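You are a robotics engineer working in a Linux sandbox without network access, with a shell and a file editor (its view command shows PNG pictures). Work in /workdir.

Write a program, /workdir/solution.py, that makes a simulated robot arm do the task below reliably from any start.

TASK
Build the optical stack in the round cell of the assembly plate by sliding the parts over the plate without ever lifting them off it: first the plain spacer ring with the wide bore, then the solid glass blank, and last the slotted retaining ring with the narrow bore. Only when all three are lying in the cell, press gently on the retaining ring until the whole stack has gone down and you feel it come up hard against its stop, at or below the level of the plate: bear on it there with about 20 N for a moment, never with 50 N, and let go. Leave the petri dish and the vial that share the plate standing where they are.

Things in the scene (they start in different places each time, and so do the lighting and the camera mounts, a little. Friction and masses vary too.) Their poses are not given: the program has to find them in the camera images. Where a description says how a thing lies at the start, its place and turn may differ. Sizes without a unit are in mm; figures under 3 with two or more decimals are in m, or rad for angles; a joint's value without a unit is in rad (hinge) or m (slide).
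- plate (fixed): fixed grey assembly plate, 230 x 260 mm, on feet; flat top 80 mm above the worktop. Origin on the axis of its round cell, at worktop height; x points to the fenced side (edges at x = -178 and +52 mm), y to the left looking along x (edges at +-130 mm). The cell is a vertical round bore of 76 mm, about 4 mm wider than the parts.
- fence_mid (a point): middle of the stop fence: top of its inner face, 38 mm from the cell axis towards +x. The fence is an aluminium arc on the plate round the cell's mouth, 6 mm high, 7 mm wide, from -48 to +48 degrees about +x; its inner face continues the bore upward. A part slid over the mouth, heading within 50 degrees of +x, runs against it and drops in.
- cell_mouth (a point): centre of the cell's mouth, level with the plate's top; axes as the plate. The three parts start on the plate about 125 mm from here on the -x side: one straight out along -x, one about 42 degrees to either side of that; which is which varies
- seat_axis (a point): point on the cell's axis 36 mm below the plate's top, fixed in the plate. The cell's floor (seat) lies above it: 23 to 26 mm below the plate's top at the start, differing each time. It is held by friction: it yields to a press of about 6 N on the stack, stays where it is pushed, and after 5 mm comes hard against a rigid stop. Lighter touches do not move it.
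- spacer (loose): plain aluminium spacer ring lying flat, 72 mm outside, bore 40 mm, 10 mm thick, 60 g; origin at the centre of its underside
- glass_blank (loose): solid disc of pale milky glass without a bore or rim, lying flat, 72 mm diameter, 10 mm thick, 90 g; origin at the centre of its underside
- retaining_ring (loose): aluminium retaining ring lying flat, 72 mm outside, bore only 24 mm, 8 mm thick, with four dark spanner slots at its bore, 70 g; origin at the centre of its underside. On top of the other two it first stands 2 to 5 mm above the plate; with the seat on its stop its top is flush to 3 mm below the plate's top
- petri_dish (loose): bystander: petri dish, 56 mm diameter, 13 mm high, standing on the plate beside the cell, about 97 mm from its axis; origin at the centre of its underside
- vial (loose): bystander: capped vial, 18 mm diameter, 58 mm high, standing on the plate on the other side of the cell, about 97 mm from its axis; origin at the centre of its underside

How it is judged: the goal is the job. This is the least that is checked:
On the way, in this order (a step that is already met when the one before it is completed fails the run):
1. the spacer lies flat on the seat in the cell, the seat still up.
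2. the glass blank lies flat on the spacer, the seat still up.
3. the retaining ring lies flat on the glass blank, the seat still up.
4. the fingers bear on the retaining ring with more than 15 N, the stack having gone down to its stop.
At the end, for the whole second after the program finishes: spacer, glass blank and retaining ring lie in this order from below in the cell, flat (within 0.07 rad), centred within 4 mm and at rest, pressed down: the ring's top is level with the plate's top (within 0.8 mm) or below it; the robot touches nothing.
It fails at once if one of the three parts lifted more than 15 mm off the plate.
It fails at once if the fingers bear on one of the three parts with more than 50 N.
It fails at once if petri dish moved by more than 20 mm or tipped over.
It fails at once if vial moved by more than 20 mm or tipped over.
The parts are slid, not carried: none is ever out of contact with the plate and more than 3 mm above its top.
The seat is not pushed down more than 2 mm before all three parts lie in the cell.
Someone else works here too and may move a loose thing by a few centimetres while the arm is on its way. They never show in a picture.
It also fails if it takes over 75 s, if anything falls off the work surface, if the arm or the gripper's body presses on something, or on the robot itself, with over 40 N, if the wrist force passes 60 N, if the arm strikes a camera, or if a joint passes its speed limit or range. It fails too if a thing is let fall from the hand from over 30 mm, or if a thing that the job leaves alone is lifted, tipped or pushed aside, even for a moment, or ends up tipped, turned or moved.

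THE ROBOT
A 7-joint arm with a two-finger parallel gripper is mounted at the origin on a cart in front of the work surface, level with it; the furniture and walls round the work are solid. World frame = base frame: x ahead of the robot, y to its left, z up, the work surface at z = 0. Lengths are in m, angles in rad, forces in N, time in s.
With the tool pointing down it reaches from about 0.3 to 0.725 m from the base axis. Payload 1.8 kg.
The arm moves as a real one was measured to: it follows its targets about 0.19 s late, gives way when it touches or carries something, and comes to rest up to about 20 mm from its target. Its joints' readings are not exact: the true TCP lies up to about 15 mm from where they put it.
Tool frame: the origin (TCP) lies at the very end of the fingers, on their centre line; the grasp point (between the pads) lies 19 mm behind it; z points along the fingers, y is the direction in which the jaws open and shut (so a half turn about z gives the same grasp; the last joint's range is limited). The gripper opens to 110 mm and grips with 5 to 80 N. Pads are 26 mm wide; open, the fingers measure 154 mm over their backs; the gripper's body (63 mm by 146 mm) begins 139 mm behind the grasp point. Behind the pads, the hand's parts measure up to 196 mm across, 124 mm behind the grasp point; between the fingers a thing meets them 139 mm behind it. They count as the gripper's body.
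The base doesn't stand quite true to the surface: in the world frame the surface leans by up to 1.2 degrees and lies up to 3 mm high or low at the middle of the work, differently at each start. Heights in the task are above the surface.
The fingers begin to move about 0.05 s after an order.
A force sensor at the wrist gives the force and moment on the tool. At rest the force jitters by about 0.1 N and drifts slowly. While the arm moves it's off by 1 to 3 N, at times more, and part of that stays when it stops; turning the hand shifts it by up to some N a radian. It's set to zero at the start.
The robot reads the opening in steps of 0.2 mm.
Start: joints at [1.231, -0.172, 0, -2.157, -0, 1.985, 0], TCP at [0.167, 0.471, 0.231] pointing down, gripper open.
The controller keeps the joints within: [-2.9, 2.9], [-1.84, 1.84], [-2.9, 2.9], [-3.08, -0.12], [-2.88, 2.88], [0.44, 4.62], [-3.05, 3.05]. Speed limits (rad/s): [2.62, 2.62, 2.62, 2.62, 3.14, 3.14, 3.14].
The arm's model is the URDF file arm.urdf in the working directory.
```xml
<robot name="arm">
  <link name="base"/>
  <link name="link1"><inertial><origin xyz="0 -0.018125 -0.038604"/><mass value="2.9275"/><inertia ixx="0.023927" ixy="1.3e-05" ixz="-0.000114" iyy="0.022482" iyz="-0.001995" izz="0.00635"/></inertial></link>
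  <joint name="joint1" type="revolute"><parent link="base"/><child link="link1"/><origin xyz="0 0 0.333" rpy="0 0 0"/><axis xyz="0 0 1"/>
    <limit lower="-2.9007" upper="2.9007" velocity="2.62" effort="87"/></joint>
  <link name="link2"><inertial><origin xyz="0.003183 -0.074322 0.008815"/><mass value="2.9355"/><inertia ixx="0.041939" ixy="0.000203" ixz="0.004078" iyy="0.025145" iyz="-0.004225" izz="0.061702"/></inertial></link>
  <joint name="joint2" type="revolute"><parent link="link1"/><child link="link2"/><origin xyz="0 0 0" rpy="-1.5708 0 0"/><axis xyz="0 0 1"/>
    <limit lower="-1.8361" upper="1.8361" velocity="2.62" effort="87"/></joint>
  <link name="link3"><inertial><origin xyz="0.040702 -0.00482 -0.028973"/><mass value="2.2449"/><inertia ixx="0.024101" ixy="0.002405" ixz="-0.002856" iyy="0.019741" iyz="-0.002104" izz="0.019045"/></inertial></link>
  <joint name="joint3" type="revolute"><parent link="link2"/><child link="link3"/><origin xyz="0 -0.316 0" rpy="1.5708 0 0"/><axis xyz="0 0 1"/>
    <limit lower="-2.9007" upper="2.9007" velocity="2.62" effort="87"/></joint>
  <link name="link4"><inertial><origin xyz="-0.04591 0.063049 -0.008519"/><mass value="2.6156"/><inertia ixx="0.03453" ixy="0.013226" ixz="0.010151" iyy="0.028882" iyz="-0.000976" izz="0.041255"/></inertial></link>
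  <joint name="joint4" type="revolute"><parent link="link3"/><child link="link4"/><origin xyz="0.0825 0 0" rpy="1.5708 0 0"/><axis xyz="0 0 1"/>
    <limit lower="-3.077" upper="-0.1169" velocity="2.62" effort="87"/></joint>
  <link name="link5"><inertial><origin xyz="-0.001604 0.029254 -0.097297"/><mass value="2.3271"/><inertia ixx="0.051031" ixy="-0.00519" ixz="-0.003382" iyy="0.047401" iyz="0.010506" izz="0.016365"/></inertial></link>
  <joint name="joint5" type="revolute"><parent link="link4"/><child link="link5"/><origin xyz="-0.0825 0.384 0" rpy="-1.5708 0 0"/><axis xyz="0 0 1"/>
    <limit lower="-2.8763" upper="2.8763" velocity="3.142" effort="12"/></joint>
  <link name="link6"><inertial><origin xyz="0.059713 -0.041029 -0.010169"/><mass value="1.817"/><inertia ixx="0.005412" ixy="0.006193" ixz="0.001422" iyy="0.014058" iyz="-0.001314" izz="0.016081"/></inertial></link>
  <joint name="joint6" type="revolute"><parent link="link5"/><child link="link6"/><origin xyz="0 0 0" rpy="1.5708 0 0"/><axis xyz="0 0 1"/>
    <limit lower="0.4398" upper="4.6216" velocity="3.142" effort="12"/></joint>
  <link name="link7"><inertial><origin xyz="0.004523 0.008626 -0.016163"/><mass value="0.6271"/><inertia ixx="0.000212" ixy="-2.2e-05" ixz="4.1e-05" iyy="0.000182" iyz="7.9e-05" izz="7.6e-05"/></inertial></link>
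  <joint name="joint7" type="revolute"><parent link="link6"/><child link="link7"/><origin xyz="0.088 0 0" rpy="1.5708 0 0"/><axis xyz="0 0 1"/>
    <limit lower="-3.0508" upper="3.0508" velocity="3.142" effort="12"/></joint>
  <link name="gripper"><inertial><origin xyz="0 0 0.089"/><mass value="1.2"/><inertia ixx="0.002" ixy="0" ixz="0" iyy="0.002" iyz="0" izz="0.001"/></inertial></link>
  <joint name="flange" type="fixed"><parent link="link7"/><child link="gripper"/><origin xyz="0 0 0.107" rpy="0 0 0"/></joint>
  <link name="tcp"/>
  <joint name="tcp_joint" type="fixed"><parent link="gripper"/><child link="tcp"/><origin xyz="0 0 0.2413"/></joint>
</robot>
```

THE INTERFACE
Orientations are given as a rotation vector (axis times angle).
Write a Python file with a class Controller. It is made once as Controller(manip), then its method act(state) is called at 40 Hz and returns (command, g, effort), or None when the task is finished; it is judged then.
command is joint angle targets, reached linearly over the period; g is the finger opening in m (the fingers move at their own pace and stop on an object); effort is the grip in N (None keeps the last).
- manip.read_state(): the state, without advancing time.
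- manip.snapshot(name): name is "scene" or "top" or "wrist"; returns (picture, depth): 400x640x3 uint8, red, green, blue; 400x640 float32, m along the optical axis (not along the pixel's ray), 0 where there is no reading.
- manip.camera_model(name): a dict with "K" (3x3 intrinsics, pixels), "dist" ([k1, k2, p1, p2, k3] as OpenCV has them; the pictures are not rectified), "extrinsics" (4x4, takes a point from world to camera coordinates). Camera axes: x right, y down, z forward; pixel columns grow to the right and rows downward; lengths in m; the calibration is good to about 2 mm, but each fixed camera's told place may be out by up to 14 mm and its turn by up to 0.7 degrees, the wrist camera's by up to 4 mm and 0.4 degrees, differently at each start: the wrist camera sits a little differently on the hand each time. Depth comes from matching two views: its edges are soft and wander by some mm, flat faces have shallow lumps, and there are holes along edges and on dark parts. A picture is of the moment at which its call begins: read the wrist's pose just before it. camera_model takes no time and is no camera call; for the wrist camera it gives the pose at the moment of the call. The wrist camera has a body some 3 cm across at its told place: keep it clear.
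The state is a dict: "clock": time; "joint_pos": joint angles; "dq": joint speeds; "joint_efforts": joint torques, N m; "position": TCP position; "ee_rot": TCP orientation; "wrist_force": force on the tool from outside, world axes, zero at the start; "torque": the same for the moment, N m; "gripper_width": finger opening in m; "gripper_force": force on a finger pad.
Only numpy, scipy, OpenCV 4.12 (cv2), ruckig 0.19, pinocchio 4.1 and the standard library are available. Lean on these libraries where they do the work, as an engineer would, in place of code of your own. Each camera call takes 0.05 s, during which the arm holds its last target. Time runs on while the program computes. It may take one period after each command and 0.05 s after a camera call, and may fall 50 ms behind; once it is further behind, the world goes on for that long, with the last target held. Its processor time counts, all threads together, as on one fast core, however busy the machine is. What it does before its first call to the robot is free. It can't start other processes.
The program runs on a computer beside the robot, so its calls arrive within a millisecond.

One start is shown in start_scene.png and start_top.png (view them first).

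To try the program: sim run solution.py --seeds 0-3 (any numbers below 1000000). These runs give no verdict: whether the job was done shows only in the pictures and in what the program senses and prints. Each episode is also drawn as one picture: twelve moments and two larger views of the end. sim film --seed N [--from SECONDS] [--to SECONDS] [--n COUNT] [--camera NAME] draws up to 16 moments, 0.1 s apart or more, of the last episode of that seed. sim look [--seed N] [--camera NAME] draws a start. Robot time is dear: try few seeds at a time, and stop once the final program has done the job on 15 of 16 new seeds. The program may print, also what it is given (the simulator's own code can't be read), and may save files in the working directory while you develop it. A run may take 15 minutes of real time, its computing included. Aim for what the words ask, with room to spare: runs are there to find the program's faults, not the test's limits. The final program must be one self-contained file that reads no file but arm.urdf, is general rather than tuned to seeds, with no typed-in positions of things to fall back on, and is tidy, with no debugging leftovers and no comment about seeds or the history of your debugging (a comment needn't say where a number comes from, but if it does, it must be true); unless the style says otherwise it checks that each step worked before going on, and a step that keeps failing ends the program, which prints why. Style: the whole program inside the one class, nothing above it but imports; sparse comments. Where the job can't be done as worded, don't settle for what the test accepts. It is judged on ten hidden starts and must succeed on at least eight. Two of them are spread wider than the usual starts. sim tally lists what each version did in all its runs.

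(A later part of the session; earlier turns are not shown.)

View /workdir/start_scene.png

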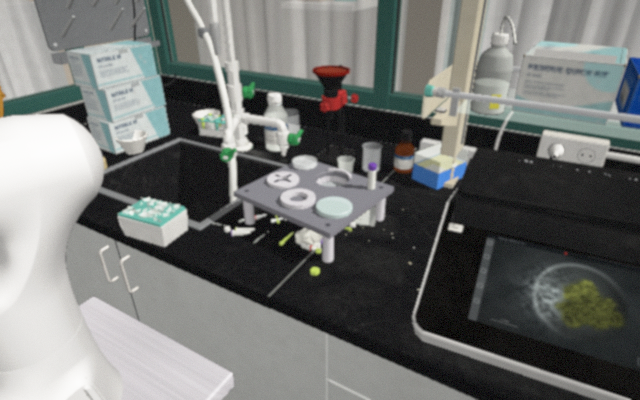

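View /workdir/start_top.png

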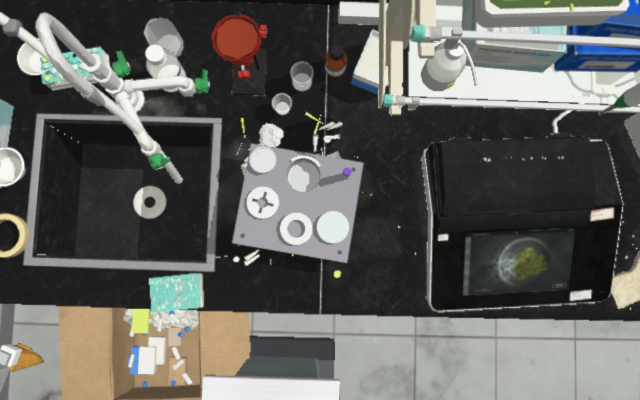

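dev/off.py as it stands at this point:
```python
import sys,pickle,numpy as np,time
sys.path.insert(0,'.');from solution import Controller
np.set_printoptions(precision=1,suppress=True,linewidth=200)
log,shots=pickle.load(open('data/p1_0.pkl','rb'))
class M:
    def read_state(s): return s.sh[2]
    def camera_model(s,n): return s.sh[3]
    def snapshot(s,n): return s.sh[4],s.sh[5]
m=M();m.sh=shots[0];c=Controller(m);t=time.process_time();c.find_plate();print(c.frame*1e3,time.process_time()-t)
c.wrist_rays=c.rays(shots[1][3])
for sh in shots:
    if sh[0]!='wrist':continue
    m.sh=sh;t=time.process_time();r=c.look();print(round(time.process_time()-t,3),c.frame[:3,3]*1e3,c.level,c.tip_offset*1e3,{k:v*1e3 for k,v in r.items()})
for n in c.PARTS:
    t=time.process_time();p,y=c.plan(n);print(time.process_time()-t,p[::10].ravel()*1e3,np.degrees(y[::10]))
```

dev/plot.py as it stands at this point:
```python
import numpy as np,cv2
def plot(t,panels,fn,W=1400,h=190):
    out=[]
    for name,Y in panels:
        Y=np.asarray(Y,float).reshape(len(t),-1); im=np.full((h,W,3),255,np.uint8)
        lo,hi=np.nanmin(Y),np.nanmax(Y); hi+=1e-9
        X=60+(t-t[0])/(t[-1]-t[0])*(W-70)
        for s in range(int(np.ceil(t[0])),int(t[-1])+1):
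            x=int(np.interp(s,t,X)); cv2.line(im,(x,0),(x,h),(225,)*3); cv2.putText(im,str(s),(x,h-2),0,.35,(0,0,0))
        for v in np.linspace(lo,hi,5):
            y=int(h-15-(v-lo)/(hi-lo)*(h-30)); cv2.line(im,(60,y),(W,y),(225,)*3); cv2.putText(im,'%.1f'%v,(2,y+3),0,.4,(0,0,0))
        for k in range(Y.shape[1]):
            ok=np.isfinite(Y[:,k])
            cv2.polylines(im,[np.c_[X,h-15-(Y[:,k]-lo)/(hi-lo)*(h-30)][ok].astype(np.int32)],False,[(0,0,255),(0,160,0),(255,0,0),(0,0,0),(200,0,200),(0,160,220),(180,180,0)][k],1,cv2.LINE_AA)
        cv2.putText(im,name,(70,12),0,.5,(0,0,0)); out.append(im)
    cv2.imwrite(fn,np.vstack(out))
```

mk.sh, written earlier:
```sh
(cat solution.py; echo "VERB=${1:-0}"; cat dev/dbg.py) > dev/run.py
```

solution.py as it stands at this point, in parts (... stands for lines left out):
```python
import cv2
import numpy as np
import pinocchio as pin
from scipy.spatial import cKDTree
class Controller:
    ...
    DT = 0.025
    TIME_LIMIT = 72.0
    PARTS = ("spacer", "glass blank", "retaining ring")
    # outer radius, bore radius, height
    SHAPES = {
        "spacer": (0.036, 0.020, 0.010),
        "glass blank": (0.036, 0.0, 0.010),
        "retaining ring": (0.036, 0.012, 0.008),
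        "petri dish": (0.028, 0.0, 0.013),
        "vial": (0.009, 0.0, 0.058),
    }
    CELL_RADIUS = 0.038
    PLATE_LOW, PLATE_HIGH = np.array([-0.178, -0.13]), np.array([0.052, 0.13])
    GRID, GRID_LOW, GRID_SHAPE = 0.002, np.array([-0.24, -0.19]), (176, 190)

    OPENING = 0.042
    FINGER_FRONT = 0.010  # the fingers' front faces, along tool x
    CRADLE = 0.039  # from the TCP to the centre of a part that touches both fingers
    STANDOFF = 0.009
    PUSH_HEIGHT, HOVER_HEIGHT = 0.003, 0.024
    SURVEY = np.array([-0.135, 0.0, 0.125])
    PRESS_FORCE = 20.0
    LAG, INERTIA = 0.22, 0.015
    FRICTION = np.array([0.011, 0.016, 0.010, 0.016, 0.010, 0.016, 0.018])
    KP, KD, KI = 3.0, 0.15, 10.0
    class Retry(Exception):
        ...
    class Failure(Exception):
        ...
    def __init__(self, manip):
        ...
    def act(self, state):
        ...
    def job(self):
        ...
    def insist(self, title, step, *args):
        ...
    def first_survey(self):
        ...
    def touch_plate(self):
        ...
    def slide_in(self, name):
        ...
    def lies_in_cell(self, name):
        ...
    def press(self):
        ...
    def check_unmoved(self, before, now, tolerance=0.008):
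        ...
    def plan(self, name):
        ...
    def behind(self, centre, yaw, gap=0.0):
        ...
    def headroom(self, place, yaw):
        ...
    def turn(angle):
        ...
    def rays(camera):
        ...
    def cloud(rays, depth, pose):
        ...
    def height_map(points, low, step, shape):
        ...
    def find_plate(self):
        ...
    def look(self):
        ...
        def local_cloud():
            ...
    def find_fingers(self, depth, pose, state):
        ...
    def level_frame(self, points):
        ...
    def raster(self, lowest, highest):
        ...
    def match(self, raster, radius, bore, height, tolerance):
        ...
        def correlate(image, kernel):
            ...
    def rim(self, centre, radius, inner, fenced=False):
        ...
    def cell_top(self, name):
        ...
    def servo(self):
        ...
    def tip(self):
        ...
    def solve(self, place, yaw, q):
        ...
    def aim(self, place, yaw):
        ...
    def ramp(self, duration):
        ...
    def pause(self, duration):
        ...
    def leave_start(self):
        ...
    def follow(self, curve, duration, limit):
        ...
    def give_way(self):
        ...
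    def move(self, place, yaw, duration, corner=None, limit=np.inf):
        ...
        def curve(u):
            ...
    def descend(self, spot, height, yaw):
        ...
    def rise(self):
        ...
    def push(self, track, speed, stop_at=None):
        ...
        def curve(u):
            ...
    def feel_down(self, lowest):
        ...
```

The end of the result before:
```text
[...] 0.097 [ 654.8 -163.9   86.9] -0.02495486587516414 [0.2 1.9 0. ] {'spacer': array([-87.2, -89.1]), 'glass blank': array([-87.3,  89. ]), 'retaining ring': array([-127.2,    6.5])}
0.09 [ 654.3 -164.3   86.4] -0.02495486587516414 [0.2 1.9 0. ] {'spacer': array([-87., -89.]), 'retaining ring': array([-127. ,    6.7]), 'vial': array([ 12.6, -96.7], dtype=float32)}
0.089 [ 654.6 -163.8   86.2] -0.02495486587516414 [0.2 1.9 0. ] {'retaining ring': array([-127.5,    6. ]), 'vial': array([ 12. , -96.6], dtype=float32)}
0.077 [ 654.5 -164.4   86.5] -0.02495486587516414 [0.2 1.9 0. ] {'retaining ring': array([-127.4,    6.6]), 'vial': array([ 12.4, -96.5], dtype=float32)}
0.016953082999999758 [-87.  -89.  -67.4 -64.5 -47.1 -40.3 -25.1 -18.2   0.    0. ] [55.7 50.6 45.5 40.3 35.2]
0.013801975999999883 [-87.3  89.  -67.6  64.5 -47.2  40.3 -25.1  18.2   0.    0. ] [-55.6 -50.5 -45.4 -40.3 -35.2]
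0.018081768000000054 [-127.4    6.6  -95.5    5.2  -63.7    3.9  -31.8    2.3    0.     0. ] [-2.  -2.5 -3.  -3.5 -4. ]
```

```bash
cd /workdir; cat >> dev/off.py <<'E'
m.sh=shots[1];c.look()
H,K=c.raster(0,.03)
for n,s in c.SHAPES.items():
    for tol in np.arange(.0005,.006,.0001):
        r=c.match(c.raster(0,.016),*s,tol)
        if r is not None: print(n,tol,r*1e3);break
i=((np.array([.01,.097])-c.GRID_LOW)/c.GRID).astype(int)
print(H[i[0],i[1]-20:i[1]+20]*1e3);print(H[i[0]-20:i[0]+20,i[1]]*1e3);print(K[i[0]-23:i[0]+24,i[1]-23:i[1]+24].mean())
E
python3 dev/off.py | tail -12
```

```text
0.024506267000000026 [-87.  -89.  -67.4 -64.5 -47.1 -40.3 -25.1 -18.2   0.    0. ] [55.7 50.6 45.5 40.3 35.2]
0.019954382000000326 [-87.3  89.  -67.6  64.5 -47.2  40.3 -25.1  18.2   0.    0. ] [-55.6 -50.5 -45.4 -40.3 -35.2]
0.020773841999999654 [-127.4    6.6  -95.5    5.2  -63.7    3.9  -31.8    2.3    0.     0. ] [-2.  -2.5 -3.  -3.5 -4. ]
spacer 0.0010000000000000002 [-88. -90.]
glass blank 0.0008000000000000001 [-88.  90.]
retaining ring 0.0007000000000000001 [-128.    8.]
petri dish 0.004000000000000002 [20. 98.]
[ 0.4  0.   0.   0.   0.   0.2  7.6 13.2 13.2 13.3 13.3 12.5 13.4 13.3 13.2 14.  14.2 13.1 13.3 13.7 12.9 12.9 12.7 13.7 13.8 13.2 13.1 13.2 12.4 13.2 13.4 12.9 13.1 13.6 12.2  0.   6.   0.   0.
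  0. ]
[ 0.5  0.   0.2  0.   0.1  0.7  0.7  0.5  0.1  4.1 12.6 13.1 13.6 13.1 13.2 12.9 13.7 13.1 13.1 13.3 12.9 12.9 12.7 13.  12.9 13.1 13.3 13.4 13.  13.7 13.5 13.2 13.7 13.4 12.7 13.1 12.6 13.2 12.9
 12.7]
0.86555004
```

```bash
cd /workdir; cat >> dev/off.py <<'E'
import cv2
H,K=c.raster(0,.016);z=cv2.applyColorMap((H/.016*255).astype(np.uint8),cv2.COLORMAP_TURBO);z[K==0]=255
cv2.imwrite('pics/a.png',cv2.resize(z[::-1,::-1],None,fx=5,fy=5,interpolation=0))
E
python3 dev/off.py | tail -1
```

View /workdir/pics/a.png

```text
0.86555004
```

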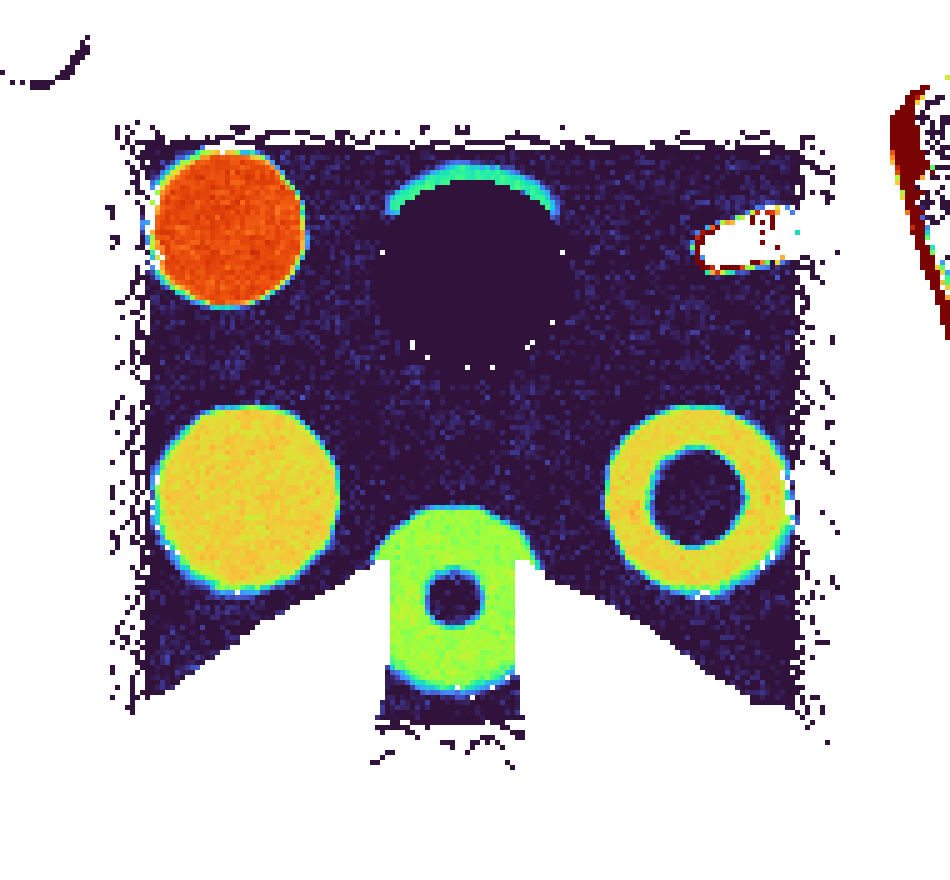

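```bash
cd /workdir; sed -i 's|"petri dish": (0.028, 0.0, 0.013),|"petri dish": (0.0305, 0.0, 0.013),  # as wide as the wrist camera sees it|' solution.py; python3 dev/off.py | sed -n '5,9p;13,16p'; sh dev/mk.sh 1; sim run dev/run.py --seeds 1
cat > dev/pl.py <<'E'
import pickle,numpy as np,cv2,sys
sys.path.insert(0,'dev');from plot import plot
log,shots=pickle.load(open('data/%s.pkl'%sys.argv[1],'rb'))
a,b=(float(sys.argv[2]),float(sys.argv[3])) if len(sys.argv)>2 else (0,99)
log=[l for l in log if a<l['clock']<b]
g=lambda k:np.array([l[k] for l in log]);t=g('clock')
plot(t,[('tip-goal mm',(1e3*(g('tip')-np.roll(g('goal'),1,0))).clip(-6,6)),('q-ref mrad',(1e3*(g('joint_pos')-np.roll(g('ref'),1,0))).clip(-15,15)),('z',1e3*np.c_[g('tip')[:,2],g('goal')[:,2]].clip(-1,.012)),('F',g('wrist_force')),('I',1e3*g('I'))],'pics/a.png')
E
python3 dev/pl.py r0
```

View /workdir/pics/a.png

```text
0.263 [ 654.5 -165.6   86.6] -0.02495486587516414 [0.2 1.9 0. ] {'spacer': array([-87.6, -88.8]), 'glass blank': array([-87.2,  89.3]), 'retaining ring': array([-127.4,    7. ]), 'petri dish': array([19.1, 97.3]), 'vial': array([ 11. , -96.7], dtype=float32)}
0.095 [ 654.8 -163.9   86.9] -0.02495486587516414 [0.2 1.9 0. ] {'spacer': array([-87.2, -89.1]), 'glass blank': array([-87.3,  89. ]), 'retaining ring': array([-127.2,    6.5])}
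0.092 [ 654.3 -164.3   86.4] -0.02495486587516414 [0.2 1.9 0. ] {'spacer': array([-87., -89.]), 'retaining ring': array([-127. ,    6.7]), 'petri dish': array([19.6, 97. ]), 'vial': array([ 12.6, -96.7], dtype=float32)}
0.09 [ 654.6 -163.8   86.2] -0.02495486587516414 [0.2 1.9 0. ] {'retaining ring': array([-127.5,    6. ]), 'petri dish': array([18.9, 97.1]), 'vial': array([ 12. , -96.6], dtype=float32)}
0.082 [ 654.5 -164.4   86.5] -0.02495486587516414 [0.2 1.9 0. ] {'retaining ring': array([-127.4,    6.6]), 'petri dish': array([19.4, 97. ]), 'vial': array([ 12.4, -96.5], dtype=float32)}
spacer 0.0010000000000000002 [-88. -90.]
glass blank 0.0008000000000000001 [-88.  90.]
retaining ring 0.0007000000000000001 [-128.    8.]
petri dish 0.0010000000000000002 [20. 98.]
seed 1: stopped at 3.36 s: joint 7 passed its speed limit (3.36 s, 0.52 s of it while the program computed)
  peaks (forces smoothed over 0.04 s; joint_speed as a share of its limit): {'wrist_N': 39.73, 'joint_speed': 1.1}
  printed:
      look 2.5 shift [ 11.2 -32.3   3.7] tip [-125.7  119.5  120.2] spa[-127.7   -6.4] gla[-95.  -78.8] ret[-70.4  85.2] pet[ 17.7 -97.9] via[12.1 96.6] 
      look 2.5 shift [-0.4  1.7 -0.4] tip [-125.8  117.8  120.5] spa[-127.5   -7.4] gla[-94.  -79.2] ret[-70.   85.3] pet[ 18.5 -97.9] via[11.8 96.2] 
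    2.7 s, touching the plate: the hand ran into something
seed 1 drawn, picture: /workdir/pics/film_3_1.png
1 run
Traceback (most recent call last):
  File "/workdir/dev/pl.py", line 3, in <module>
    log,shots=pickle.load(open('data/%s.pkl'%sys.argv[1],'rb'))
                          ~~~~^^^^^^^^^^^^^^^^^^^^^^^^^^^^^^^^
FileNotFoundError: [Errno 2] No such file or directory: 'data/r0.pkl'
```

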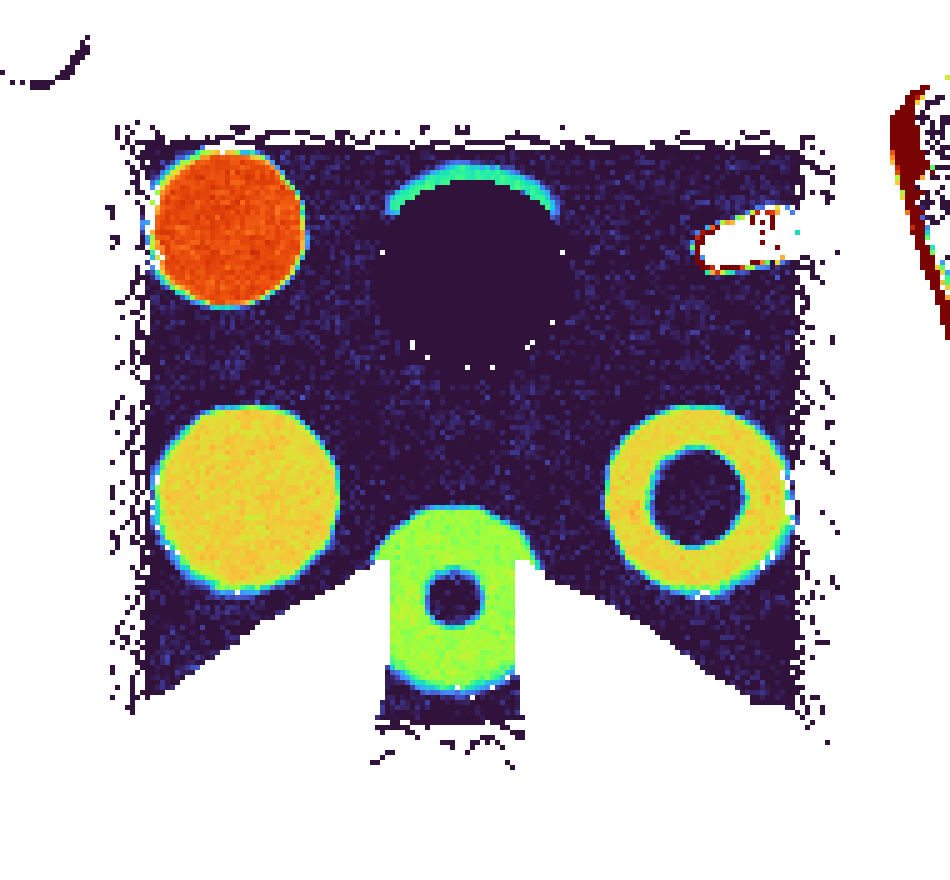

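```bash
cd /workdir; cat > dev/probe2.py <<'E'
import numpy as np,pickle
class Controller:
    def __init__(s,m): s.q0=m.read_state()['joint_pos'].copy(); s.k=0; s.log=[]
    def act(s,st):
        t=s.k*.025; s.k+=1
        q1=np.array([0,-0.0,0,-2.2,0,2.2,0.]); u=min(1,t/2.2); u=u**3*(10-15*u+6*u*u)
        q=s.q0+(q1-s.q0)*u
        if t>3:
            tt=t-3; sg=np.array([1,-1,-1,1,1,-1,1])
            if tt<3: q=q+sg*0.06*[1,-1,0][int(tt)]
            elif tt<9: x=tt-3; q=q+sg*0.07*np.sin(2*np.pi*(0.3*x+0.18*x*x))
        s.log.append(dict(st,cmd=q))
        if t>12.6: pickle.dump(s.log,open('/workdir/data/id.pkl','wb')); return None
        return q,0.042,40.
E
sim run dev/probe2.py --seeds 1; cat > dev/v4.py <<'E'
import pickle,numpy as np,sys
sys.path.insert(0,'dev');from plot import plot
log=pickle.load(open('data/id.pkl','rb'));g=lambda k:np.array([l[k] for l in log]);t=g('clock');q=g('joint_pos');c=g('cmd');i=t>2.5
plot(t[i],[('j%d'%(j+1),1e3*(np.c_[c[:,j],q[:,j]]-c[-1,j])[i]) for j in range(7)],'pics/a.png',h=150)
np.set_printoptions(precision=3,suppress=True,linewidth=150)
print(np.c_[t,g('dq'),c[:,0],q[:,0]][157:180]); print(np.c_[t,c[:,0],q[:,0],g('dq')[:,0]][:110:6])
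E
python3 dev/v4.py
```

View /workdir/pics/a.png

```text
seed 1: ran (13.9 s)
  peaks (forces smoothed over 0.04 s; joint_speed as a share of its limit): {'wrist_N': 38.77, 'joint_speed': 0.4}
seed 1 drawn, picture: /workdir/pics/film_4_1.png
1 run
[[ 3.925 -0.    -0.001  0.     0.     0.001 -0.001  0.001  0.06   0.045]
 [ 3.95   0.    -0.     0.     0.    -0.001  0.     0.002  0.06   0.045]
 [ 3.975  0.001  0.    -0.    -0.     0.    -0.002  0.001  0.06   0.045]
 [ 4.     0.001  0.001  0.001 -0.001  0.002 -0.     0.002 -0.06   0.045]
 [ 4.025 -0.    -0.001 -0.001 -0.001  0.001 -0.001  0.002 -0.06   0.045]
 [ 4.05  -0.    -0.002 -0.     0.002 -0.     0.001  0.002 -0.06   0.045]
 [ 4.075 -0.011  0.004  0.012 -0.038 -0.001  0.06  -0.054 -0.06   0.045]
 [ 4.1   -0.303  0.109  0.333 -0.233 -0.575  0.069 -0.606 -0.06   0.042]
 [ 4.125 -0.478  0.229  0.513 -0.455 -0.658  0.141 -0.564 -0.06   0.031]
 [ 4.15  -0.491  0.344  0.522 -0.575 -0.572  0.249 -0.451 -0.06   0.019]
 [ 4.175 -0.439  0.442  0.462 -0.619 -0.459  0.349 -0.369 -0.06   0.007]
 [ 4.2   -0.363  0.512  0.381 -0.604 -0.357  0.413 -0.306 -0.06  -0.003]
 [ 4.225 -0.293  0.557  0.307 -0.552 -0.273  0.445 -0.256 -0.06  -0.011]
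 [ 4.25  -0.232  0.57   0.238 -0.475 -0.209  0.443 -0.215 -0.06  -0.017]
 [ 4.275 -0.178  0.56   0.181 -0.388 -0.158  0.422 -0.181 -0.06  -0.023]
 [ 4.3   -0.136  0.53   0.138 -0.299 -0.118  0.38  -0.15  -0.06  -0.026]
 [ 4.325 -0.105  0.478  0.102 -0.215 -0.088  0.327 -0.127 -0.06  -0.029]
 [ 4.35  -0.07   0.268  0.092  0.069 -0.107  0.202 -0.044 -0.06  -0.032]
 [ 4.375 -0.055  0.041  0.05   0.188 -0.211  0.036 -0.016 -0.06  -0.033]
 [ 4.4   -0.047 -0.009  0.04   0.106 -0.025 -0.014 -0.071 -0.06  -0.035]
 [ 4.425 -0.038 -0.03   0.032  0.061 -0.002  0.004 -0.085 -0.06  -0.036]
 [ 4.45  -0.029 -0.028  0.027  0.019 -0.002 -0.023 -0.07  -0.06  -0.036]
 [ 4.475 -0.024 -0.013  0.02   0.002 -0.    -0.017 -0.057 -0.06  -0.037]]
[[ 0.     1.231  1.231 -0.001]
 [ 0.15   1.227  1.231 -0.001]
 [ 0.3    1.206  1.231 -0.003]
 [ 0.45   1.155  1.221 -0.144]
 [ 0.6    1.072  1.185 -0.356]
 [ 0.75   0.959  1.115 -0.579]
 [ 0.9    0.821  1.012 -0.782]
 [ 1.05   0.668  0.883 -0.938]
 [ 1.2    0.511  0.734 -1.031]
 [ 1.35   0.362  0.578 -1.051]
 [ 1.5    0.231  0.424 -0.991]
 [ 1.65   0.127  0.284 -0.86 ]
 [ 1.8    0.055  0.169 -0.67 ]
 [ 1.95   0.015  0.086 -0.447]
 [ 2.1    0.001  0.036 -0.227]
 [ 2.25   0.     0.015 -0.053]
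 [ 2.4    0.     0.013 -0.   ]
 [ 2.55   0.     0.013 -0.001]
 [ 2.7    0.     0.013 -0.001]]
```

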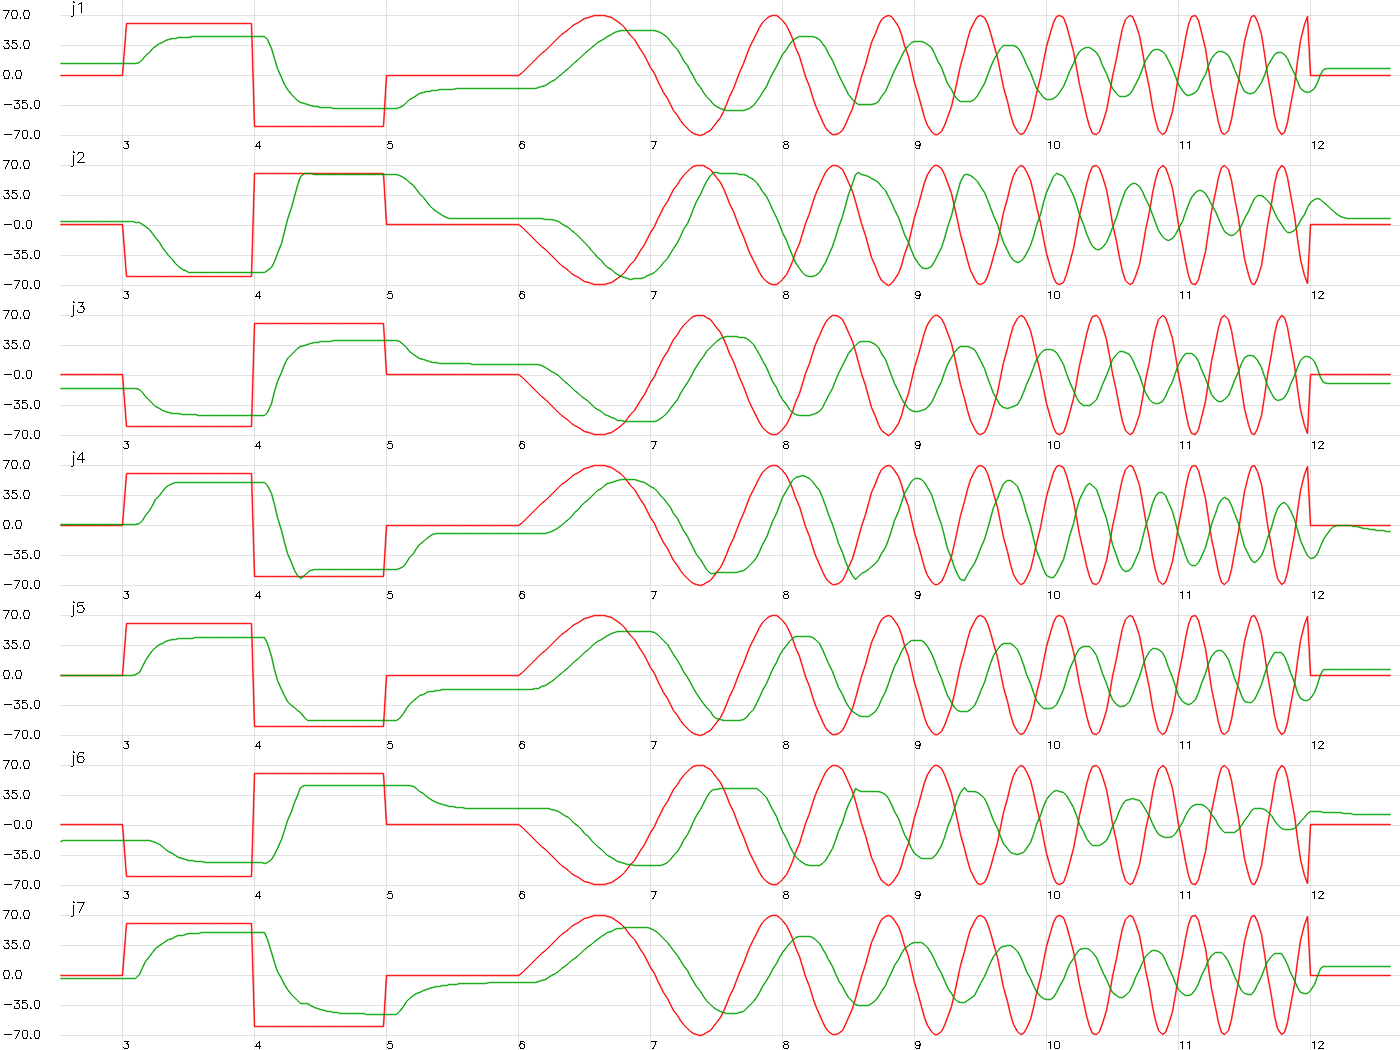

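```bash
cd /workdir; cat > dev/fit.py <<'E'
import pickle,numpy as np,pinocchio as pin
np.set_printoptions(precision=3,suppress=True,linewidth=170)
m=pin.buildModelFromUrdf('arm.urdf');d=m.createData();fid=m.getFrameId('tcp')
logs=[pickle.load(open('data/id.pkl','rb')),pickle.load(open('data/p1_0.pkl','rb'))[0]]
for off in (0,-0.2413):
 for delay in (0.06,0.075,0.085,0.095,0.11):
  A=[];b=[];J_=[]
  for li,log in enumerate(logs):
    g=lambda k:np.array([l[k] for l in log]);t=g('clock');q=g('joint_pos');c=g('cmd');dq=g('dq');F=g('wrist_force')
    ddq=np.gradient(dq,t,axis=0)
    cd=np.array([np.interp(t-delay,t,c[:,j]) for j in range(7)]).T
    for k in range(3,len(t)-3):
        if li==0 and (2.9<t[k]<3.2 or 3.9<t[k]<5.2 or 7.3<t[k]<7.9 or 8.45<t[k]<8.8 or 9.3<t[k]<9.5 or t[k]>11.9): continue
        if li==1 and t[k]>13.3: continue
        J=pin.computeFrameJacobian(m,d,q[k],fid,pin.LOCAL_WORLD_ALIGNED).copy()
        r=pin.updateFramePlacement(m,d,fid).rotation[:,2]*off; J[:3]-=pin.skew(r)@J[3:]
        tau=pin.rnea(m,d,q[k],dq[k],ddq[k]).copy()-pin.computeGeneralizedGravity(m,d,q[k])
        e=cd[k]-q[k];L=J[:3].T@J[:3];R=J[3:].T@J[3:]
        row=np.c_[np.diag(e),-np.diag(dq[k]),-np.diag(np.sign(dq[k])),-np.diag(ddq[k]),L@e,R@e,-L@dq[k],-R@dq[k],J[2]]
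        for j in range(7):
            if (dq[k-1:k+2,j]*np.sign(dq[k,j])>0.012).all(): A.append(row[j]);b.append(tau[j]);J_.append(j)
  A=np.array(A);b=np.array(b);J_=np.array(J_);x=np.linalg.lstsq(A,b,rcond=None)[0];r=A@x-b
  print(off,delay,r.std(),np.array([r[J_==j].std() for j in range(7)]));print('  K',x[:7],'D',x[7:14],'\n  f',x[14:21],'arm',x[21:28],'X',x[28:])
E
python3 dev/fit.py
```

```text
0 0.06 0.4144047770096398 [0.578 0.421 0.219 0.608 0.08  0.169 0.063]
  K [ 81.53    4.549  -0.899 -27.192 -24.539  36.627   6.252] D [11.609  2.05   0.38  -6.262 -3.505  5.313  0.85 ] 
  f [ 1.41   0.107 -0.15  -0.112  0.136  1.037  0.336] arm [ 0.572 -1.802 -0.061 -0.983 -0.025  0.361  0.196] X [117.315  16.533  12.196   2.464  -1.436]
0 0.075 0.3369090512317105 [0.519 0.286 0.222 0.493 0.068 0.142 0.037]
  K [108.689  20.764  25.53  -15.809 -11.023  41.478  -5.293] D [14.214  3.995  5.752 -3.241  0.063  4.431  1.241] 
  f [1.836 0.549 0.052 0.182 0.31  1.149 0.079] arm [ 0.648 -1.075  0.035 -0.569  0.003  0.287  0.044] X [187.334  10.503  20.862   0.373  -2.356]
0 0.085 0.28324099389029145 [0.452 0.205 0.225 0.404 0.062 0.152 0.053]
  K [ 98.888  33.328  32.933  -9.206  -5.927  48.017 -12.396] D [11.927  5.532  7.292 -1.413  1.44   4.652  1.011] 
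  f [ 1.744  0.853 -0.018  0.341  0.351  1.266 -0.077] arm [ 0.473 -0.624  0.018 -0.342 -0.007  0.283 -0.002] X [244.589   5.993  27.265  -0.728  -3.077]
0 0.095 0.2730298875335107 [0.399 0.236 0.217 0.386 0.058 0.171 0.067]
  K [ 75.681  41.012  16.662  -7.771  -7.212  51.888 -17.454] D [ 7.732  6.528  5.753 -0.911  1.846  5.113  1.005] 
  f [ 1.472  1.022 -0.403  0.369  0.287  1.312 -0.203] arm [ 0.24  -0.422 -0.055 -0.26  -0.032  0.279 -0.005] X [295.096   1.812  34.194  -1.622  -3.653]
0 0.11 0.39742052696677904 [0.382 0.556 0.177 0.534 0.046 0.179 0.085]
  K [ 59.662  27.398 -47.66  -22.393 -17.78   43.787 -19.295] D [ 3.259  5.322 -0.708 -4.473  1.122  4.687  1.707] 
  f [ 1.237  0.668 -1.259  0.076  0.087  1.113 -0.255] arm [-0.023 -1.118 -0.075 -0.636 -0.048  0.265  0.029] X [292.477   0.448  38.106  -2.122  -3.374]
-0.2413 0.06 0.36159234990217703 [0.368 0.458 0.111 0.548 0.037 0.105 0.033]
  K [ 64.884 -10.518 -20.368 -28.504 -13.766  17.235  -0.02 ] D [ 8.504 -1.504 -1.268 -7.21  -1.458  2.39   0.783] 
  f [ 1.063  0.159 -0.426 -0.055  0.06   0.469  0.166] arm [ 0.442 -1.833 -0.176 -0.921 -0.04   0.203  0.106] X [185.605  10.957  26.551   1.155  -1.332]
-0.2413 0.075 0.26432660253362683 [0.263 0.318 0.116 0.412 0.034 0.093 0.032]
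  K [ 83.13    4.81    2.393 -10.337  -7.474  17.605  -3.786] D [10.499  1.14   2.08  -2.486  0.109  1.333  1.184] 
  f [ 1.329  0.638 -0.02   0.295  0.159  0.479  0.096] arm [ 0.465 -1.043 -0.02  -0.492 -0.022  0.104  0.048] X [262.584  10.321  32.072   0.505  -2.278]
-0.2413 0.085 0.1884625938553496 [0.169 0.227 0.114 0.288 0.03  0.08  0.029]
  K [65.018 15.788  7.623  2.236 -3.871 20.952 -3.157] D [7.664 3.048 2.445 0.725 0.445 1.525 1.155] 
  f [1.092 0.976 0.04  0.508 0.224 0.529 0.111] arm [ 0.29  -0.526 -0.013 -0.233 -0.021  0.081  0.032] X [329.952  10.852  36.483   0.584  -3.069]
-0.2413 0.095 0.16744684776787797 [0.13  0.231 0.092 0.236 0.024 0.057 0.022]
  K [ 29.554  23.403 -14.036  11.625  -1.488  24.364  -0.706] D [ 2.491  4.557 -0.798  3.162  0.371  2.096  1.066] 
  f [ 0.669  1.222 -0.306  0.614  0.283  0.582  0.165] arm [ 0.101 -0.177 -0.106 -0.075 -0.032  0.068  0.015] X [397.653  12.419  42.023   0.951  -3.85 ]
-0.2413 0.11 0.36730577847488194 [0.291 0.567 0.165 0.449 0.036 0.096 0.022]
  K [ -4.846  14.815 -92.945   4.119  -6.838  25.611  -0.486] D [-3.436  4.57  -9.824  1.599 -0.245  2.336  0.887] 
  f [ 0.348  0.943 -1.376  0.363  0.248  0.63   0.217] arm [-0.012 -0.711 -0.187 -0.407 -0.066  0.104 -0.027] X [402.72   15.322  44.496   1.188  -3.895]
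```

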